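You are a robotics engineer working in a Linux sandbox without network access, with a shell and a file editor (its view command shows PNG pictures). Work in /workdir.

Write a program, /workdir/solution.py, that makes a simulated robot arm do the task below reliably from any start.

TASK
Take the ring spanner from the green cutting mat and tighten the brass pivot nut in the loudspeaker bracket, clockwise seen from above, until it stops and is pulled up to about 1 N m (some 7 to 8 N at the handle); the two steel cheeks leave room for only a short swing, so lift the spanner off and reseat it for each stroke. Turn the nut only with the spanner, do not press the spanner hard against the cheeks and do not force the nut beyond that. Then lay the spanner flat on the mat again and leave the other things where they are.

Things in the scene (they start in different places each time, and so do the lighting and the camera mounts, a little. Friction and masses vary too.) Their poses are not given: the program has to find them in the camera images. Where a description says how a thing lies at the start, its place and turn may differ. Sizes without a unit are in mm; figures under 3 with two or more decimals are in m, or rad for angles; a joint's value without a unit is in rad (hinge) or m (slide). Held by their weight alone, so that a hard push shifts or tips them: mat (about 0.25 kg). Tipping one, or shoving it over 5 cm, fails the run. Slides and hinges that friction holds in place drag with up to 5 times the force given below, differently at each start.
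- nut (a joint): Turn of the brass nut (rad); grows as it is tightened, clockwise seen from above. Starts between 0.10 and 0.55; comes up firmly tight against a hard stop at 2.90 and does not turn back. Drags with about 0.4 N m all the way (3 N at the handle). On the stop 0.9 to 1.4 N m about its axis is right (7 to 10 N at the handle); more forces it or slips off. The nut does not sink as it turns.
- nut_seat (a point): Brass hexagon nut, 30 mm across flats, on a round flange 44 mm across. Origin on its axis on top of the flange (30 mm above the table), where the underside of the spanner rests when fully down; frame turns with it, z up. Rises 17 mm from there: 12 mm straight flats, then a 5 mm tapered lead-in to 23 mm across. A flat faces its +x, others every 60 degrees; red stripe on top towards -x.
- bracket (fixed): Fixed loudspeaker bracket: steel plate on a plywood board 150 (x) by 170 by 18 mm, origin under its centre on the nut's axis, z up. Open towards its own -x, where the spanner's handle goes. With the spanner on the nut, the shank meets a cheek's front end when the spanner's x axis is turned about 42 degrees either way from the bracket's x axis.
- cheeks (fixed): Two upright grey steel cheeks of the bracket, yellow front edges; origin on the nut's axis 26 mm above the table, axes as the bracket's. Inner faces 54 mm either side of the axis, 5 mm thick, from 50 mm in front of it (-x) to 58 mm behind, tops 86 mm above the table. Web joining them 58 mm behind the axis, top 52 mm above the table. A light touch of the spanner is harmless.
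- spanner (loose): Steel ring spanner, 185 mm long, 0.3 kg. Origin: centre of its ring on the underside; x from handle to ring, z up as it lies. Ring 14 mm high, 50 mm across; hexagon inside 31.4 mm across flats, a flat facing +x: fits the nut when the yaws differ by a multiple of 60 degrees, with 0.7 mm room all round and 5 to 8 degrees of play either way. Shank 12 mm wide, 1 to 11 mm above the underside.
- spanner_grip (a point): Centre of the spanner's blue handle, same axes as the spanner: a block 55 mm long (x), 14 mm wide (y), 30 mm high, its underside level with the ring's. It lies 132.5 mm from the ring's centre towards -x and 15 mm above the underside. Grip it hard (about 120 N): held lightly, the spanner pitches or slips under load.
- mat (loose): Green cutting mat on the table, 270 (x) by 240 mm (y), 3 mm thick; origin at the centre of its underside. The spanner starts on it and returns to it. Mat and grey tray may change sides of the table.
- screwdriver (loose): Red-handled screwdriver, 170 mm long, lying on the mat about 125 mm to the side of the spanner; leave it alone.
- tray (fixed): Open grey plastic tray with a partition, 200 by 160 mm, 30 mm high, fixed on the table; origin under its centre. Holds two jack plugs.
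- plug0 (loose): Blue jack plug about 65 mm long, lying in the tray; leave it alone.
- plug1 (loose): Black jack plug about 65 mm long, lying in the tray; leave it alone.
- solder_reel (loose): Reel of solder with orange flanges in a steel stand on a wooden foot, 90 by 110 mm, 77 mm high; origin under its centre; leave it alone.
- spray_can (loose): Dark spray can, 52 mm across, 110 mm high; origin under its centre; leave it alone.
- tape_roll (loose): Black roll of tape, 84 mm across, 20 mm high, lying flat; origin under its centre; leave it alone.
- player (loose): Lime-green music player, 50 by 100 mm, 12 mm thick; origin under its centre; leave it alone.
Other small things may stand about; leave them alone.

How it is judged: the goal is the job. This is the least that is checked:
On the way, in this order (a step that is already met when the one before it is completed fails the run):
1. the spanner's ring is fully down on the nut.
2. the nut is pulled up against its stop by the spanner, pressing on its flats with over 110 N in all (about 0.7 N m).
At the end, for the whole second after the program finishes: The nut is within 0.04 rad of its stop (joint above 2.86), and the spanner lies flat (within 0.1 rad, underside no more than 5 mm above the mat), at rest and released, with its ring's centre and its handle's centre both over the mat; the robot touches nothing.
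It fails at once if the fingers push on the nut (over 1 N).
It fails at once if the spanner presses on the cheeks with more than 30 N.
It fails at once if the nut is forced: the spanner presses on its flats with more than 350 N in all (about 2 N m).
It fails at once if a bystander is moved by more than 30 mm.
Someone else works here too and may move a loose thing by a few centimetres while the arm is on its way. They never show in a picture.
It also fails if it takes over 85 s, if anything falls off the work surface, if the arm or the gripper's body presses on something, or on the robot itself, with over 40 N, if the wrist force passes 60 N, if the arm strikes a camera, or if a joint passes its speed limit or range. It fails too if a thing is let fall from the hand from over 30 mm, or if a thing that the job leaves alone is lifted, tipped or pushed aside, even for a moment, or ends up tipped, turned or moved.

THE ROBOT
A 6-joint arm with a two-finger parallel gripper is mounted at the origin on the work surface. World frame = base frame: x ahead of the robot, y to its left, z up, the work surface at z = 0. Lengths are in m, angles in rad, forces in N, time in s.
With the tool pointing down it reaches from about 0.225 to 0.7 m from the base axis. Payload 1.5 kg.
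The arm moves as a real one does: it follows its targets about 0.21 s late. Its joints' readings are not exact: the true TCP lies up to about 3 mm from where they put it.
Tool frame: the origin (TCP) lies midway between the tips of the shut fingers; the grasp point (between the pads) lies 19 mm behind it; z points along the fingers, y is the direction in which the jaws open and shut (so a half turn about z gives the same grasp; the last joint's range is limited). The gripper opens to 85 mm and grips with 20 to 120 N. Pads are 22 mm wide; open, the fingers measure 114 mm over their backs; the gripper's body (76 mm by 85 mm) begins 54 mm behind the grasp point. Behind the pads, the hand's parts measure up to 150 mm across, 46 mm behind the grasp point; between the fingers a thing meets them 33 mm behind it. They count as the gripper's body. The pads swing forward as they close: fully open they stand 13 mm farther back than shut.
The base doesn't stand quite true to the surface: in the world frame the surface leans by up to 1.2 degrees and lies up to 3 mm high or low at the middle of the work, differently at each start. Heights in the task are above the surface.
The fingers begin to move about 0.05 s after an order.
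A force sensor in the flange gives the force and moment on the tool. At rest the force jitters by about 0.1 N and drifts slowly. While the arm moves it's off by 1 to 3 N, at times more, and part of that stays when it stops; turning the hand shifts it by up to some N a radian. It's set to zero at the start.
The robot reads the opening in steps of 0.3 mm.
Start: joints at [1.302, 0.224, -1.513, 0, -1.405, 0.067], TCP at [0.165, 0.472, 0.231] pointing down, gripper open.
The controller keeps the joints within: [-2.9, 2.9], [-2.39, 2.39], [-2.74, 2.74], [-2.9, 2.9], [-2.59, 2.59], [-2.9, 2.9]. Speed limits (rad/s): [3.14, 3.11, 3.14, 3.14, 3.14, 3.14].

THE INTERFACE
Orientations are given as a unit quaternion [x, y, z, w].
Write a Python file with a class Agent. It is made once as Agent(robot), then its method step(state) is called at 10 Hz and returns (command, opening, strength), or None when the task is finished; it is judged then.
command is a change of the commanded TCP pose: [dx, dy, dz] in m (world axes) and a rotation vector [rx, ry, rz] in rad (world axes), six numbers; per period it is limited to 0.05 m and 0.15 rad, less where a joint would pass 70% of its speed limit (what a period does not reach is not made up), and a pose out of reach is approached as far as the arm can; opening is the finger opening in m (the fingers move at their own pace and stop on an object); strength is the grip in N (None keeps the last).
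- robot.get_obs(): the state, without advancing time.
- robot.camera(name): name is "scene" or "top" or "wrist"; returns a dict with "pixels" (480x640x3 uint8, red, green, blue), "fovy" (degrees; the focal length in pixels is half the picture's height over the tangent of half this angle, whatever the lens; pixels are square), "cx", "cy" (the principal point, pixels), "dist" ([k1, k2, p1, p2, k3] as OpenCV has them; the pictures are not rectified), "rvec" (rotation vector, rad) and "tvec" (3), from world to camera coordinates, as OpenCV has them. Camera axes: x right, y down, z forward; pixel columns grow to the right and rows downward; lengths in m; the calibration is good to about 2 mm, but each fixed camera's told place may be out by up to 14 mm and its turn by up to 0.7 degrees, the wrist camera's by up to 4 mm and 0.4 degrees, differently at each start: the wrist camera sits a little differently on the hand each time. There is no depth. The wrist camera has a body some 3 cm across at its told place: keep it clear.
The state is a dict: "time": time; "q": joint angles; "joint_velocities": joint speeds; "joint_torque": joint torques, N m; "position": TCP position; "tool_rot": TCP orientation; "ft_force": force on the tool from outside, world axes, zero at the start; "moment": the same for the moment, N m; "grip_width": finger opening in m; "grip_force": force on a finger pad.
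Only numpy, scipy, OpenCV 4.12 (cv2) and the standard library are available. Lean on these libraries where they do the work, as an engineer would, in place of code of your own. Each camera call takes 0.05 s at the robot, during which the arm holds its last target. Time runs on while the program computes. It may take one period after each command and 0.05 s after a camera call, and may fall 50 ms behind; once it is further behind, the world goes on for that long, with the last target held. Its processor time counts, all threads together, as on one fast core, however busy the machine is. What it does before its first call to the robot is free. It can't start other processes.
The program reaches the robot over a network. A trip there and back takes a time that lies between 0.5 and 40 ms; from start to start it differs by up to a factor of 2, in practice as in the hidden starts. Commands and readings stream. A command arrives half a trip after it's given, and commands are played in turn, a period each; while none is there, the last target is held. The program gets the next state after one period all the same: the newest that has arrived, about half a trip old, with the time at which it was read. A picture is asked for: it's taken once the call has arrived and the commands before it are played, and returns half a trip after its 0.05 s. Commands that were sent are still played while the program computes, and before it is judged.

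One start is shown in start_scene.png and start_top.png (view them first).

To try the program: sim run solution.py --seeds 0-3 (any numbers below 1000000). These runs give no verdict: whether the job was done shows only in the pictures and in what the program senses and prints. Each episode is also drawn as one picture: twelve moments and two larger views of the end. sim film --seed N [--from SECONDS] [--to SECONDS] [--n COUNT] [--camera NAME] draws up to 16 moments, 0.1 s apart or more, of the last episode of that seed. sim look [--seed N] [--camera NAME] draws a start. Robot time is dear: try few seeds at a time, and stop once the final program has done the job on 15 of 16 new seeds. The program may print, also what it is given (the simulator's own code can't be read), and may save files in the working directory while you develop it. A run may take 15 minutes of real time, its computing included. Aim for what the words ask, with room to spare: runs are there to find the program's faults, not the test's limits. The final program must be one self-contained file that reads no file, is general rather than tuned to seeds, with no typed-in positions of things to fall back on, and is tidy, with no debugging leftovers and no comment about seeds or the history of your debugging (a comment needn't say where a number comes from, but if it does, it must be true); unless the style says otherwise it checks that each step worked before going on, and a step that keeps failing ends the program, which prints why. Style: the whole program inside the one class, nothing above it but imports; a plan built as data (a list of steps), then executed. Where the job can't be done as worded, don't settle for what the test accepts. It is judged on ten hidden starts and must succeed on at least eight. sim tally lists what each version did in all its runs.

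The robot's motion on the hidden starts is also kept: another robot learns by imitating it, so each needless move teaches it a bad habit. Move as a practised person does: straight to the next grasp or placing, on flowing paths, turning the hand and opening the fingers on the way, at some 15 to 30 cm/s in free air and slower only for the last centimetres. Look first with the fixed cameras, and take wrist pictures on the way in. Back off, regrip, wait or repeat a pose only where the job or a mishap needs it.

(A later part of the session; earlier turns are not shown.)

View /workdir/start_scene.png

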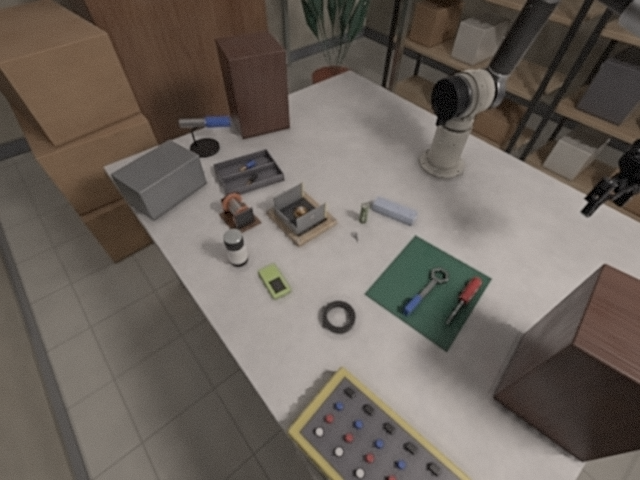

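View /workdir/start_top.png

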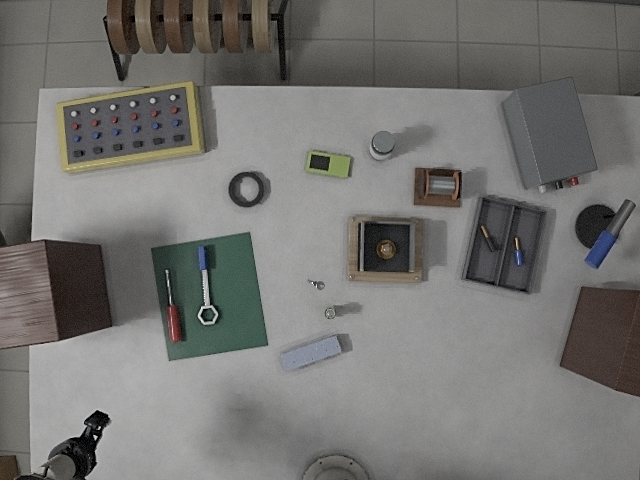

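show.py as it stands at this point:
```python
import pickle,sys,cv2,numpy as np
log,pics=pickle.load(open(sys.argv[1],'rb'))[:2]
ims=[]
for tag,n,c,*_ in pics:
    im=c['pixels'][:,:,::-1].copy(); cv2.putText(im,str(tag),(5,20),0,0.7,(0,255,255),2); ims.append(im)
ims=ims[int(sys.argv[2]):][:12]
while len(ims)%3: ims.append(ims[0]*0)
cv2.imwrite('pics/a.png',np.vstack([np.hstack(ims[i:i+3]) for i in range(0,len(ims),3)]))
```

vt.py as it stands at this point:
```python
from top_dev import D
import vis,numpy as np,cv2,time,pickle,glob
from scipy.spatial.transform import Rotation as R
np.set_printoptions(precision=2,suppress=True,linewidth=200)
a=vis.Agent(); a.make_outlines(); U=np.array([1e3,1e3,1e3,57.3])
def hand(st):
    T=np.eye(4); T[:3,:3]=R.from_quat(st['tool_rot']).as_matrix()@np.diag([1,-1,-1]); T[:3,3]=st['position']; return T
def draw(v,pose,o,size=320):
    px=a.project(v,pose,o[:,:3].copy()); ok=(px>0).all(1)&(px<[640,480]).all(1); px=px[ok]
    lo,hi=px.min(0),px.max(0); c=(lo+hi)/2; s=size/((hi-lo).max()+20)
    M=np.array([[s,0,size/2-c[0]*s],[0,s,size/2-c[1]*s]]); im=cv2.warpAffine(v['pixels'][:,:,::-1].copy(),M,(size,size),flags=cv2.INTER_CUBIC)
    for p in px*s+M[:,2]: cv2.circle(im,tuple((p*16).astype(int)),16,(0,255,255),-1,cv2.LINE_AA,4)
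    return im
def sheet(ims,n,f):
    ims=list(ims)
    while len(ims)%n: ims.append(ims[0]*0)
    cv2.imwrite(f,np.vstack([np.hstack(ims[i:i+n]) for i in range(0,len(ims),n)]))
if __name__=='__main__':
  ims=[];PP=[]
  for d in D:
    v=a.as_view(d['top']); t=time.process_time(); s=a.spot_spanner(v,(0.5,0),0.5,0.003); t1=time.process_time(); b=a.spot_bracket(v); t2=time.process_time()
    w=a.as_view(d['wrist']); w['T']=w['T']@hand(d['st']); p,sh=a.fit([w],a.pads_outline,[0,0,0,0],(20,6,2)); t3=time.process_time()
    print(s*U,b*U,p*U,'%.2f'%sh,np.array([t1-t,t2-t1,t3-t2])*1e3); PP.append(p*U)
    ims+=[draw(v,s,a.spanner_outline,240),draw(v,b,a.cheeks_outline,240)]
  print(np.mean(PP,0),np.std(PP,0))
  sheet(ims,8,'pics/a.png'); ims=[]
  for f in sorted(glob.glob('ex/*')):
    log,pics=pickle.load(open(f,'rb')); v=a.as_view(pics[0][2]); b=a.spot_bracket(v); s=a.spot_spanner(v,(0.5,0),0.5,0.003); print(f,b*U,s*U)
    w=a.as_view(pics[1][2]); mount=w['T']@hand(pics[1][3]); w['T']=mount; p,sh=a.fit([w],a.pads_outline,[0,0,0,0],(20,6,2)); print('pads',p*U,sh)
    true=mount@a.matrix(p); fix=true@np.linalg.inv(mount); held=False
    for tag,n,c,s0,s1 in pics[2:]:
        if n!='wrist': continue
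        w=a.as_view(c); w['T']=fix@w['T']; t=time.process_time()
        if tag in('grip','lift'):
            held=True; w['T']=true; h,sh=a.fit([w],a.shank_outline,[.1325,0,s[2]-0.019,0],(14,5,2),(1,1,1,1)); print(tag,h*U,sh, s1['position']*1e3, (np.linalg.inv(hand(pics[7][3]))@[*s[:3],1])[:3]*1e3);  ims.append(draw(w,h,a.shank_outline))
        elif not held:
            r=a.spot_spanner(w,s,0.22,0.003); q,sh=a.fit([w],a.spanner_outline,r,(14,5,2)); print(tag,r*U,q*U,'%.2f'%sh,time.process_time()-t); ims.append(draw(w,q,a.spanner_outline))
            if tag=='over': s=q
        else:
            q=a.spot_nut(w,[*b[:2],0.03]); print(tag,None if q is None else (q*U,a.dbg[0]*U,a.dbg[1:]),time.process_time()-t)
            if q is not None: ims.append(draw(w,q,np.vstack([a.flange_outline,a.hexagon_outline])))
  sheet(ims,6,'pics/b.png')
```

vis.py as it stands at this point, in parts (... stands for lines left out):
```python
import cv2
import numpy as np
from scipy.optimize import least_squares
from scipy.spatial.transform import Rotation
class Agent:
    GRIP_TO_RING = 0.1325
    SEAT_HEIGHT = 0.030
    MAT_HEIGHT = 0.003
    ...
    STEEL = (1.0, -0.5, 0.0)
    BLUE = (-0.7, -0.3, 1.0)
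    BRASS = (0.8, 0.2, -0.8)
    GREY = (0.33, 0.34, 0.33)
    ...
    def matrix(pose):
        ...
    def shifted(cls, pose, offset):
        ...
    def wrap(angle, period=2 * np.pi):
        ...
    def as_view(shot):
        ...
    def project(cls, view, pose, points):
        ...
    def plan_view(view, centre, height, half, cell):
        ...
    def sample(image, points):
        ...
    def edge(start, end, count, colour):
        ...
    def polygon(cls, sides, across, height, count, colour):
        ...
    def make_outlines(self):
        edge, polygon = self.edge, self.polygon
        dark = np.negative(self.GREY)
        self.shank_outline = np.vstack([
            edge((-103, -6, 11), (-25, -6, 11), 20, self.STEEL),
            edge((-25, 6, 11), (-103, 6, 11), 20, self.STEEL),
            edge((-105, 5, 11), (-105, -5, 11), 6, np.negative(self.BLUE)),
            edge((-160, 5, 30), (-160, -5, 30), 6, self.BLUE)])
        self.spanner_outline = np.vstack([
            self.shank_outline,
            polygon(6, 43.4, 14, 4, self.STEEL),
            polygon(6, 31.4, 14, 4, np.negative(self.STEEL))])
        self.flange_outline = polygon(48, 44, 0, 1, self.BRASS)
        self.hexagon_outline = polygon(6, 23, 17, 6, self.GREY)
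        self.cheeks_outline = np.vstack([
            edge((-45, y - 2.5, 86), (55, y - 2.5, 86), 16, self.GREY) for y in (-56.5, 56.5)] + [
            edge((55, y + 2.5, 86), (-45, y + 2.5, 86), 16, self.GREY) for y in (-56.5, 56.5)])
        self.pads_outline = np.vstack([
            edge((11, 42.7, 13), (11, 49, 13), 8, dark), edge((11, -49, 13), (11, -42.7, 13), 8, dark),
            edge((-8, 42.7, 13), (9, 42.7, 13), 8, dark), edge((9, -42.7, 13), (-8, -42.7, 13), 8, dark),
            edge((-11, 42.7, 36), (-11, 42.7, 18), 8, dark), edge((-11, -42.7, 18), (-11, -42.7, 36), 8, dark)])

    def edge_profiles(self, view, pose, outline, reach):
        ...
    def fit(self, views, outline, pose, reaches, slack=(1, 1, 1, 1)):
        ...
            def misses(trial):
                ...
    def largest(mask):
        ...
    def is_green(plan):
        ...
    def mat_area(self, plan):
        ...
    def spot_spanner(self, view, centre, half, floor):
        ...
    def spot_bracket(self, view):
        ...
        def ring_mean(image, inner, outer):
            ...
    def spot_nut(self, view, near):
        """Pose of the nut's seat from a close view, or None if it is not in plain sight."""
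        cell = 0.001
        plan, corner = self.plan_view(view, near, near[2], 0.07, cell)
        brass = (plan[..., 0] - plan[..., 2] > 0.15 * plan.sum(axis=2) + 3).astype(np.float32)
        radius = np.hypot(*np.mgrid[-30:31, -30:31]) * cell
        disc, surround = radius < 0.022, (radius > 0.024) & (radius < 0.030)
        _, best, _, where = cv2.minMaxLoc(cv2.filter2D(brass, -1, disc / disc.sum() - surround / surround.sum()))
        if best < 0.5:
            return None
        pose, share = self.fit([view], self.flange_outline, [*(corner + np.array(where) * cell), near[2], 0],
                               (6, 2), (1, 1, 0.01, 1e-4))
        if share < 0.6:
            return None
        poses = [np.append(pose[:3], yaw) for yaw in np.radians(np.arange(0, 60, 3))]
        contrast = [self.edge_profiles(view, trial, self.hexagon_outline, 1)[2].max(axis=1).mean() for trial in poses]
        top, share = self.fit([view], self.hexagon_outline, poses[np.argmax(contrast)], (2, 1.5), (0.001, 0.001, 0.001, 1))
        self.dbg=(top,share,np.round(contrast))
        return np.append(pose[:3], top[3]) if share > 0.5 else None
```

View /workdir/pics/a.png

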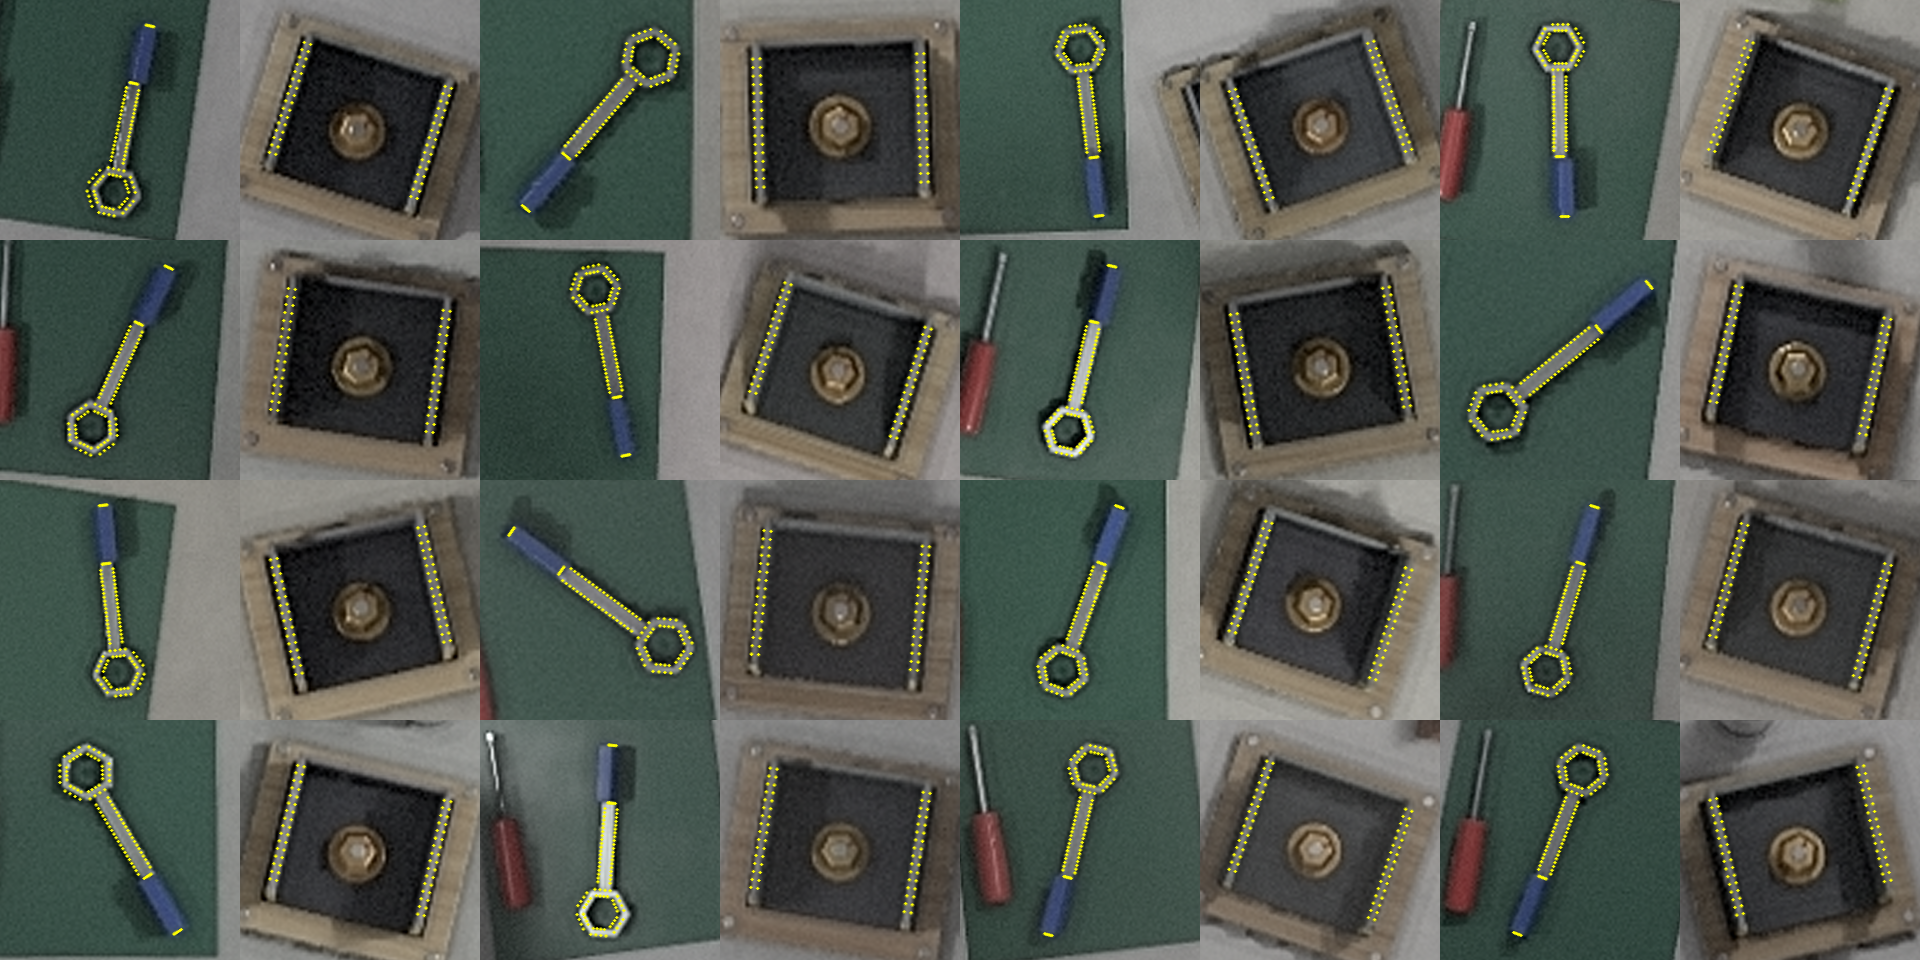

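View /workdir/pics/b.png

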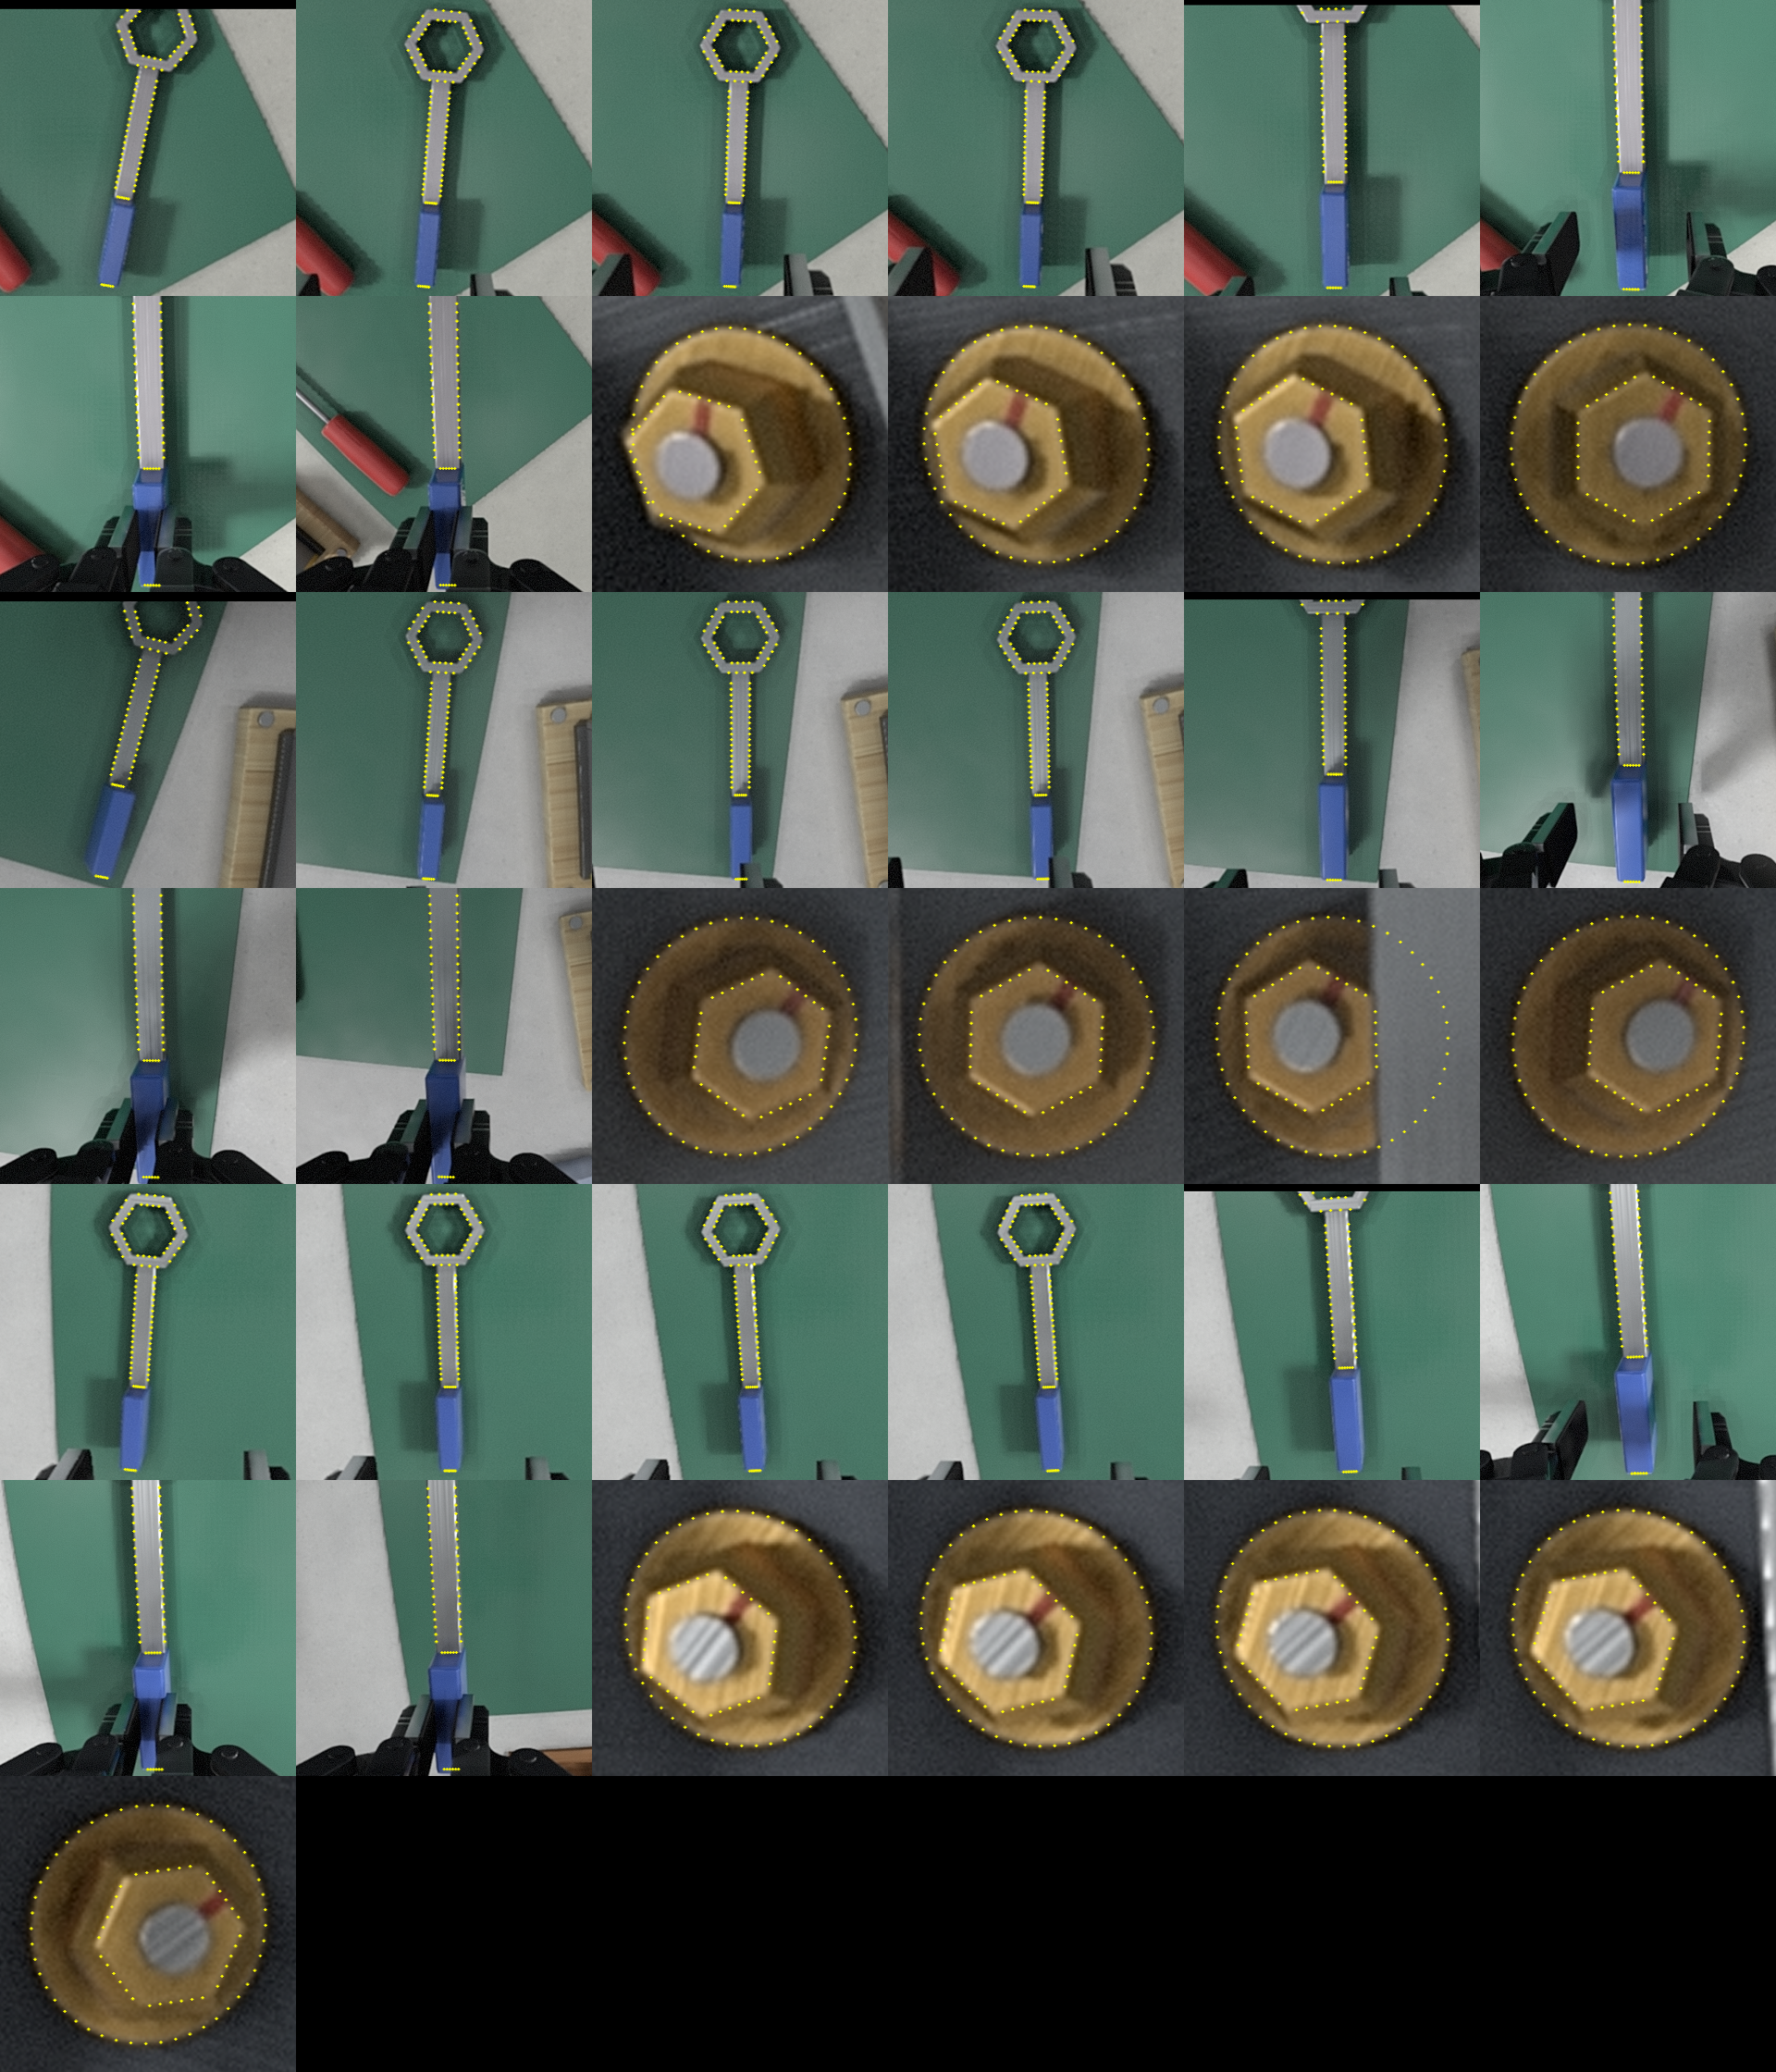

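```bash
cd /workdir; cat > vt2.py <<'E'
from vt import *
from scipy.optimize import least_squares
dark=np.negative(a.GREY); e=a.edge
E={'tipL':e((11,42.7,13),(11,49,13),8,dark),'tipR':e((11,-49,13),(11,-42.7,13),8,dark),'inL':e((-8,42.7,13),(9,42.7,13),8,dark),'inR':e((9,-42.7,13),(-8,-42.7,13),8,dark),
'rearL':e((-11,42.7,36),(-11,42.7,18),8,dark),'rearR':e((-11,-42.7,18),(-11,-42.7,36),8,dark),'outL':e((11,49.5,14),(11,49.5,22),8,dark),'outR':e((11,-49.5,22),(11,-49.5,14),8,dark)}
ims=[]
for d in D:
    w=a.as_view(d['wrist']); w['T']=w['T']@hand(d['st']); p,sh=a.fit([w],a.pads_outline,[0,0,0,0],(20,6,2))
    row=[]
    for k,o in E.items():
        c=a.edge_profiles(w,p,o,6)[2].mean(0); row.append('%s %.1f(%d)'%(k,(c.argmax()-(len(c)-1)/2)/2,c.max()))
    print(*row); ims.append(draw(w,p,np.vstack(list(E.values())),900)[300:600])
sheet(ims[:6],2,'pics/a.png'); ims=[]
for f in sorted(glob.glob('ex/*')):
    log,pics=pickle.load(open(f,'rb')); 
    w=a.as_view(pics[1][2]); mount=w['T']@hand(pics[1][3]); w['T']=mount; p,sh=a.fit([w],a.pads_outline,[0,0,0,0],(20,6,2)); true=mount@a.matrix(p)
    for tag,n,c,s0,s1 in pics[2:]:
        if tag in('low','grip','lift','nutR','hover') and n=='wrist':
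            w=a.as_view(c); w['T']=true; h,sh=a.fit([w],a.shank_outline,[.1325,0,-0.025,0],(20,5,2))
            px,nr,c=a.edge_profiles(w,h,a.shank_outline,3); c=np.maximum(c,0)**3; off=(c*(np.arange(c.shape[1])-(c.shape[1]-1)/2)/2).sum(1)/(c.sum(1)+1e-9); q=px+off[:,None]*nr
            ok=c[:40].sum(1)>0; L=np.polyfit(q[20:40,1][ok[20:]],q[20:40,0][ok[20:]],1); Rr=np.polyfit(q[:20,1][ok[:20]],q[:20,0][ok[:20]],1)
            print(tag,h*U,'L',np.polyval(L,[0,250]),'width',np.polyval(Rr-L,[0,250]),'junction',q[40:46,1].mean().round(2),'rear',q[46:,1].mean().round(2))
    ims+= [cv2.resize(p[2]['pixels'][200:,150:350,::-1],None,fx=2,fy=2) for p in pics if p[0] in('low','grip','lift')]
sheet(ims,3,'pics/b.png')
E
python3 vt2.py
```

View /workdir/pics/a.png

```text
tipL -0.2(29) tipR -0.2(29) inL 0.2(38) inR 0.2(49) rearL -4.8(37) rearR -1.8(49) outL 3.2(12) outR 1.2(24)
tipL -0.2(32) tipR -0.2(31) inL 0.2(41) inR 0.2(53) rearL -4.8(35) rearR -1.8(49) outL 3.2(18) outR 1.2(27)
tipL -0.2(37) tipR -0.2(21) inL 0.2(44) inR 0.2(39) rearL -4.8(45) rearR -1.8(43) outL 3.2(17) outR 1.2(18)
tipL -0.2(30) tipR -0.8(14) inL -0.2(44) inR 0.2(24) rearL -4.2(43) rearR -2.2(27) outL 2.8(14) outR 1.2(2)
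tipL -0.2(29) tipR -0.2(17) inL 0.2(43) inR 0.2(25) rearL -4.8(42) rearR -1.8(25) outL 3.2(10) outR 2.2(8)
tipL -0.2(36) tipR -0.2(21) inL 0.2(52) inR 0.2(30) rearL -4.8(49) rearR -2.2(25) outL 3.2(23) outR 1.8(15)
tipL -0.2(32) tipR -0.2(29) inL 0.2(43) inR 0.2(48) rearL -4.8(48) rearR -1.2(41) outL 3.8(21) outR 0.8(22)
tipL -0.2(30) tipR -0.2(22) inL 0.2(37) inR 0.2(45) rearL -4.8(41) rearR -1.8(43) outL 3.2(18) outR 0.8(18)
tipL -0.2(25) tipR -0.2(14) inL 0.2(39) inR 0.2(19) rearL -4.2(42) rearR -1.8(21) outL 3.2(13) outR 1.8(7)
tipL -0.2(36) tipR -0.2(27) inL 0.2(44) inR 0.2(34) rearL -4.8(46) rearR -1.8(32) outL 3.2(24) outR 1.8(20)
tipL -0.2(36) tipR -0.2(20) inL 0.2(52) inR 1.2(34) rearL -4.8(51) rearR -0.2(32) outL 3.2(21) outR 0.2(21)
tipL -0.2(32) tipR -0.2(21) inL 0.2(47) inR 0.2(43) rearL -4.8(44) rearR -1.8(43) outL 3.2(15) outR 1.2(16)
tipL -0.2(24) tipR -0.2(28) inL 0.2(30) inR 0.2(45) rearL -5.2(25) rearR -1.8(46) outL 3.8(13) outR 1.2(22)
tipL -0.2(25) tipR -0.2(21) inL 0.2(35) inR 0.2(42) rearL -4.8(38) rearR -1.8(44) outL 3.2(13) outR 1.2(19)
tipL 0.2(26) tipR -0.2(21) inL -0.2(31) inR 1.2(34) rearL -5.2(33) rearR -0.2(39) outL 3.8(15) outR -0.2(18)
tipL -0.2(28) tipR -0.2(20) inL 0.2(34) inR 0.2(35) rearL -4.2(33) rearR -1.8(37) outL 3.2(16) outR 1.8(17)
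low [127.75   0.38 -27.74  -0.75] L [230.2  238.66] width [40.3  34.62] junction 259.94 rear 428.4
grip [127.66   0.56 -28.43  -0.41] L [230.32 240.22] width [40.47 34.57] junction 259.31 rear 427.47
lift [126.14   0.93 -32.47  -0.48] L [231.19 240.48] width [39.22 34.05] junction 259.36 rear 425.24
nutR [124.34   1.76 -37.9   -0.27] L [230.01 242.82] width [39.68 31.66] junction 259.15 rear 417.28
hover [123.08   2.05 -41.36  -0.28] L [230.7  243.42] width [39.6  30.86] junction 259.14 rear 414.82
low [131.37  -3.39 -18.44  -0.49] L [230.76 237.56] width [40.04 36.65] junction 263.67 rear 440.09
grip [128.15   0.02 -27.46  -0.94] L [221.14 230.7 ] width [40.71 34.65] junction 263.15 rear 429.53
lift [127.14   0.21 -30.97  -1.1 ] L [222.83 231.39] width [39.38 33.09] junction 263.07 rear 427.02
nutR [125.75   0.32 -33.69  -1.35] L [222.55 232.12] width [39.82 32.33] junction 262.95 rear 425.13
hover [115.69   1.53 -39.04  -1.09] L [222.21 232.78] width [39.96 31.57] junction 282.53 rear 435.43
low [131.08   6.88 -25.53   2.02] L [216.19 235.41] width [39.71 35.89] junction 259.51 rear 427.3
grip [131.23   2.18 -24.97   0.8 ] L [229.9  242.63] width [39.66 36.09] junction 260.17 rear 428.09
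lift [128.82   3.06 -31.14   0.97] L [230.21 243.69] width [38.69 34.81] junction 260.19 rear 422.89
nutR [130.61   2.94 -26.2    0.78] L [228.78 241.1 ] width [37.44 35.08] junction 260.17 rear 427.53
hover [130.64   2.39 -25.93   0.27] L [230.89 238.07] width [35.92 37.66] junction 260.22 rear 427.5
```

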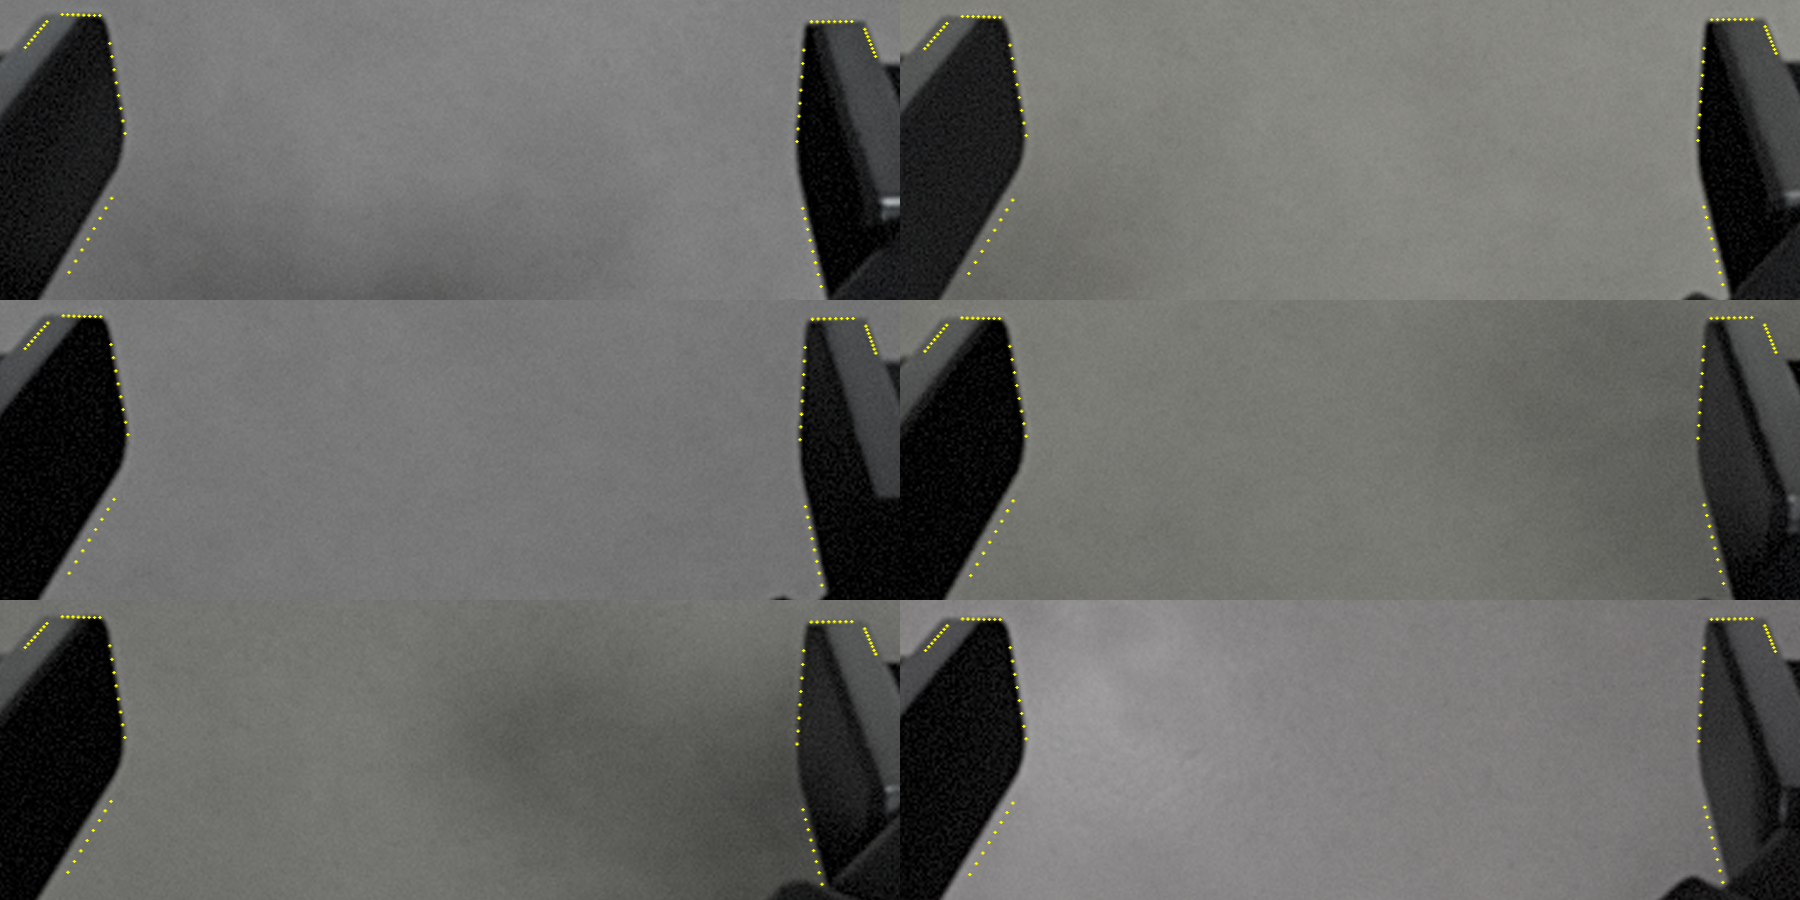

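```bash
cd /workdir; python3 - <<'E'
s=open('vis.py').read()
s=s.replace("""edge((11, 42.7, 13), (11, 49, 13), 8, dark), edge((11, -49, 13), (11, -42.7, 13), 8, dark),
            edge((-8, 42.7, 13), (9, 42.7, 13), 8, dark), edge((9, -42.7, 13), (-8, -42.7, 13), 8, dark),""","""edge((8.2, 42.7, 13), (8.2, 49, 13), 8, dark), edge((8.2, -49, 13), (8.2, -42.7, 13), 8, dark),
            edge((-8, 42.7, 13), (6, 42.7, 13), 8, dark), edge((6, -42.7, 13), (-8, -42.7, 13), 8, dark),""")
s=s.replace("""6, np.negative(self.BLUE)),
            edge((-160, 5, 30), (-160, -5, 30), 6, self.BLUE)])""","""6, np.negative(self.BLUE))])""")
s=s.replace("""            self.shank_outline,
""","""            self.shank_outline,
            edge((-160, 5, 30), (-160, -5, 30), 6, self.BLUE),
""")
s=s.replace("        self.dbg=(top,share,np.round(contrast))\n","")
open('vis.py','w').write(s)
E
cat > ex2_tail.py <<'E'

    def __init__(self, robot):
        self.robot=robot; self.make_outlines(); self.script=self.run(); self.queue=[]; self.opening=0.04; self.log=[]; self.pics=[]; self.tag=''; self.ring=np.zeros(4); self.zero=np.zeros(6)
    def hand(self):
        T=np.eye(4); T[:3,:3]=Rotation.from_quat(self.state['tool_rot']).as_matrix()@np.diag([1,-1,-1]); T[:3,3]=self.state['position']; return T
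    def raw(self):
        R=self.hand()[:3,:3]; return np.r_[R.T@self.state['ft_force'],R.T@self.state['moment']]
    def load(self):
        w=self.raw()-self.zero; return w, w[5]-self.ring[0]*w[1], -w[4]/self.ring[0]
    def step(self,state):
        self.state=state
        if next(self.script,'end')=='end':
            import pickle; pickle.dump((self.log,self.pics),open('ex/f_%d.pkl'%(self.bracket[0]*1e3),'wb')); return None
        d=self.queue.pop(0) if self.queue else np.zeros(4)
        self.cmd=self.cmd+d
        self.log.append((self.tag,state,self.cmd,self.hand(),self.raw()-self.zero,self.ring.copy()))
        return [*d[:3],0,0,d[3]],self.opening,120
    def shot(self,tag):
        c=self.robot.camera('wrist'); self.pics.append((tag,'wrist',c)); v=self.as_view(c); v['T']=self.fix@v['T']; return v
    def goal(self): return self.cmd+sum(self.queue,np.zeros(4))
    def add(self,goal,T,delay=0,about=(0,0,0),linear=False):
        n=max(int(np.ceil(T*10)),1); s=np.linspace(0,1,n+1)
        if not linear: s=(1-np.cos(s*np.pi))/2
        a=self.shifted(self.goal(),about); path=np.array([self.shifted(a+k*(goal-a),np.negative(about)) for k in s])
        self.queue+=[np.zeros(4)]*(delay+n-len(self.queue))
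        for i,d in enumerate(np.diff(path,axis=0)): self.queue[delay+i]=self.queue[delay+i]+d
    def wait(self,left=0,extra=0):
        while len(self.queue)>left: yield
        for _ in range(extra): yield
    def run(self):
        U=np.array([1e3,1e3,1e3,57.3]); np.set_printoptions(precision=1,suppress=True)
        H=self.hand(); self.cmd=np.r_[H[:3,3],np.arctan2(H[1,0],H[0,0])]
        top=self.as_view(self.robot.camera('top')); w=self.as_view(self.robot.camera('wrist')); w['T']=told=w['T']@H
        p,sh=self.fit([w],self.pads_outline,[0,0,0,0],(20,6,2)); print('pads',p*U,sh); self.mount=told@self.matrix(p); self.fix=self.mount@np.linalg.inv(told)
        s=self.spot_spanner(top,(0.5,0),0.5,0.003); b=self.bracket=self.spot_bracket(top)
        q1=np.arctan2(s[1],s[0]); s[3]=q1+self.wrap(s[3]-q1); g=self.shifted(s,(-0.09,0,0.17))
        self.add(g,max(np.linalg.norm((g-self.cmd)[:3])/0.25,abs(g-self.cmd)[3]/0.85)); yield from self.wait()
        v=self.shot('a'); r=self.spot_spanner(v,s,0.22,0.003); r,sh=self.fit([v],self.spanner_outline,r,(14,5,2)); r[3]=s[3]+self.wrap(r[3]-s[3]); print('spanner',r*U,sh)
        self.add(self.shifted(r,(-0.1325,0,0.07)),0.9); self.add(self.shifted(r,(-0.1325,0,0.008)),0.9,6); yield from self.wait(0,4)
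        self.tag='grip'; self.opening=0; yield from self.wait(0,6)
        g=(np.linalg.inv(self.hand())@[*r[:3],1])[:3]; v=self.shot('grip'); v['T']=self.mount; h0,sh=self.fit([v],self.shank_outline,[*g,0],(14,5,2),(1,1,1e-4,1)); print('grip',g*1e3,h0*U,sh)
        self.add(self.goal()+[0,0,0.15,0],1.0); yield from self.wait(4); self.tag=''
        v=self.shot('lift'); v['T']=self.mount; h,sh=self.fit([v],self.shank_outline,h0,(5,2),(1,1,1e-4,1)); print('lift',h*U,sh); self.ring=h; A=h[:3]
        g=np.r_[b[:2],0.16,b[3]]; g=self.shifted(g,(-0.07,0.07 if r[1]>0 else -0.045,0))
        self.add(g,max(np.linalg.norm((g-self.goal())[:3])/0.2,abs(g-self.goal())[3]/0.85)); yield from self.wait(0,2)
        nut=self.spot_nut(self.shot('nut'),[*b[:2],0.03]); rel=np.radians(40)-(np.radians(40)-(nut[3]-b[3]))%(np.pi/3); print('nut',nut*U,np.degrees(rel),'br',b*U)
        yaw=b[3]+min(rel,np.radians(37))-h[3]; c=nut[:3].copy()
        self.add(np.r_[c+[0,0,0.07],yaw],1.0,0,A); self.add(np.r_[c+[0,0,0.024],yaw],0.8,7,A); yield from self.wait()
        for k in range(3):
            self.tag='hover'; z=[]
            for i in range(7):
                yield; z.append(self.raw())
            self.zero=np.mean(z[3:],0); self.tag='seat'
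            v=self.shot('hover'); v['T']=self.mount; hh,sh=self.fit([v],self.shank_outline,h,(5,2),(1,1,1e-4,1)); print('inhand',hh*U,sh)
            for i in range(50):
                z=self.shifted(self.goal(),A)[2]-c[2]
                if self.load()[2]>3 and z<0.008 or self.load()[2]>8 or z<-0.012: break
                self.add(self.goal()-[0,0,0.002 if z>0.004 else 0.0007,0],0.1); yield
            yield from self.wait(0,4); self.tag='stroke'
            self.add(self.goal()+[0,0,0.001,0],0.1); yield
            while self.goal()[3]>b[3]-np.radians(35) and self.load()[1]<1.1:
                self.add(self.shifted(self.goal(),A)-[0,0,0,np.radians(2.5 if k<2 else 0.7 if self.goal()[3]>b[3]+0.1 else 0.3)],0.1,0,A); yield
            self.tag='hold'; yield from self.wait(0,8); self.tag='back'
            self.add(self.shifted(self.goal(),A)+[0,0,0,np.radians(6)],1.2,0,A,True); yield from self.wait(0,3); self.tag='lift'
            yaw=self.goal()[3]+np.pi/3
            self.add(self.goal()+[0,0,0.024,0],0.8); yield from self.wait(0,1); self.tag='swing'
            if k<2: self.add(np.r_[self.shifted(self.goal(),A)[:3],yaw],1.3,0,A); yield from self.wait()
E
cat vis.py ex2_tail.py > ex2.py; sim run ex2.py --seeds 3; cat > l2.py <<'E'
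import pickle,sys,numpy as np
np.set_printoptions(precision=2,suppress=True,linewidth=200,floatmode='fixed')
log,pics=pickle.load(open(sys.argv[1],'rb'))[:2]; c0=None
for tag,st,cmd,H,w,ring in log:
    if not tag or (len(sys.argv)>2 and not any(t in tag for t in sys.argv[2].split(','))): continue
    r=(H@[*ring[:3],1])[:3]; c,s=np.cos(cmd[3]),np.sin(cmd[3]); rc=cmd[:3]+np.array([[c,-s,0],[s,c,0],[0,0,1]])@ring[:3]; e=H[:3,:3].T@(r-rc)*1e3
    print('%5.1f %-6s cy%6.1f y%6.1f c %.1f %.1f %5.1f z%5.1f e %4.1f %4.1f p%5.2f f %5.1f %5.1f %5.1f m %5.2f %5.2f %5.2f T %5.2f w%.1f'%(st['time'],tag[:6],np.degrees(cmd[3]),np.degrees(np.arctan2(H[1,0],H[0,0])),*(rc*1e3),r[2]*1e3,*e[:2],np.degrees(H[2,0]),*w,w[5]-ring[0]*w[1],st['grip_width']*1e3))
E
python3 l2.py ex/f_*.pkl
```

```text
seed 3: stopped at 19.27 s: the force at the wrist passed 60 N (19.27 s)
  peaks (forces smoothed over 0.04 s; joint_speed as a share of its limit): {'wrist_N': 60.71, 'joint_speed': 0.47}
  printed:
    pads [0.5 0.  1.  0.3] 1.0
    spanner [ 569.  -333.8   -5.3  -39.8] 0.97
    grip [132.3  -0.4  -9.1] [130.1   0.8 -14.8  -0.3] 1.0
    lift [129.8   0.9 -15.5  -0.3] 1.0
    nut [521.2  -4.3  25.9  31.2] 28.018142721092246 br [523.  -12.9 -10.7   3.1]
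    inhand [127.    2.  -23.8  -0.2] 1.0
seed 3 drawn, picture: /workdir/pics/film_20_3.png
1 run
Traceback (most recent call last):
  File "/workdir/l2.py", line 3, in <module>
    log,pics=pickle.load(open(sys.argv[1],'rb'))[:2]; c0=None
                         ~~~~^^^^^^^^^^^^^^^^^^
FileNotFoundError: [Errno 2] No such file or directory: 'ex/f_*.pkl'
```

```bash
cd /workdir; sim film --seed 3 --from 12 --to 19.3 --n 12
```

```text
picture: /workdir/pics/part_0_3.png
```

View /workdir/pics/part_0_3.png

View /workdir/pics/film_20_3.png

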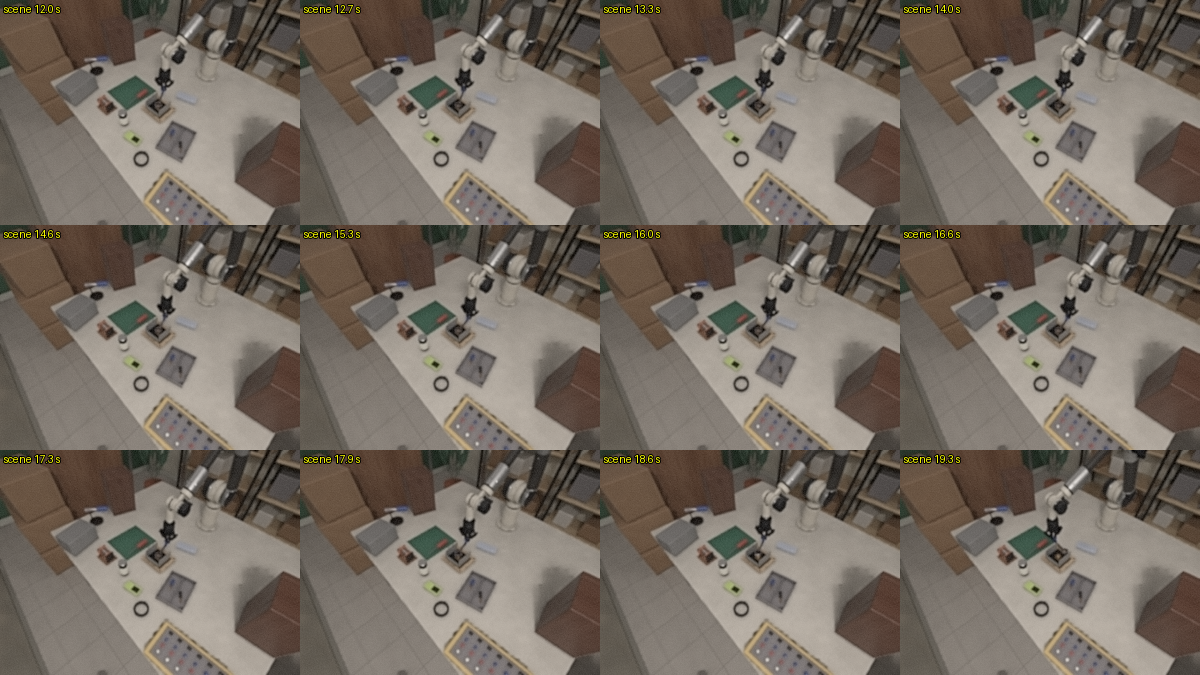

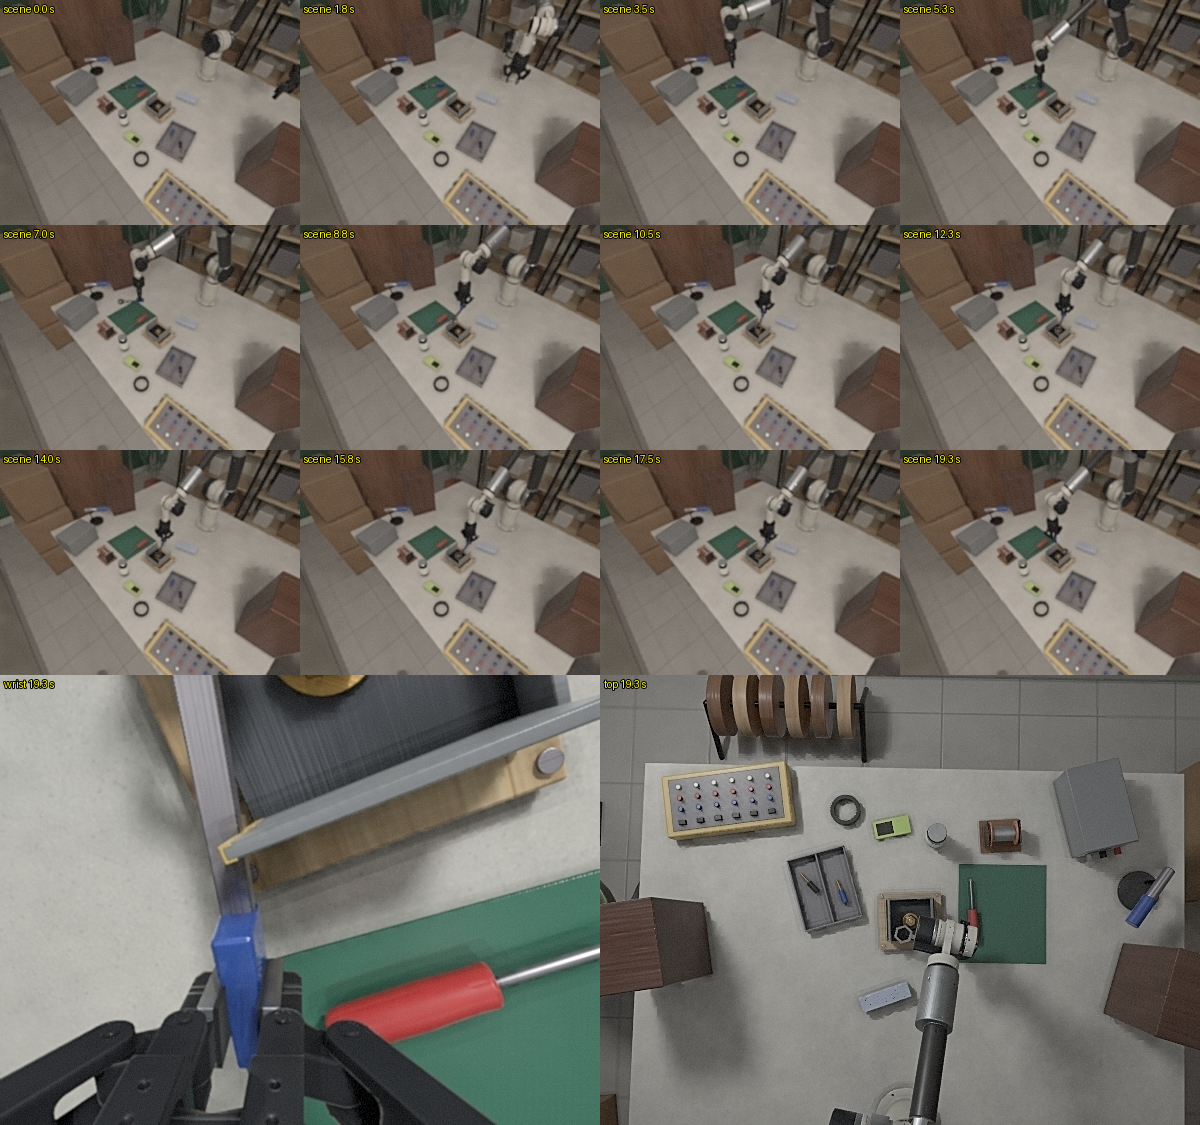

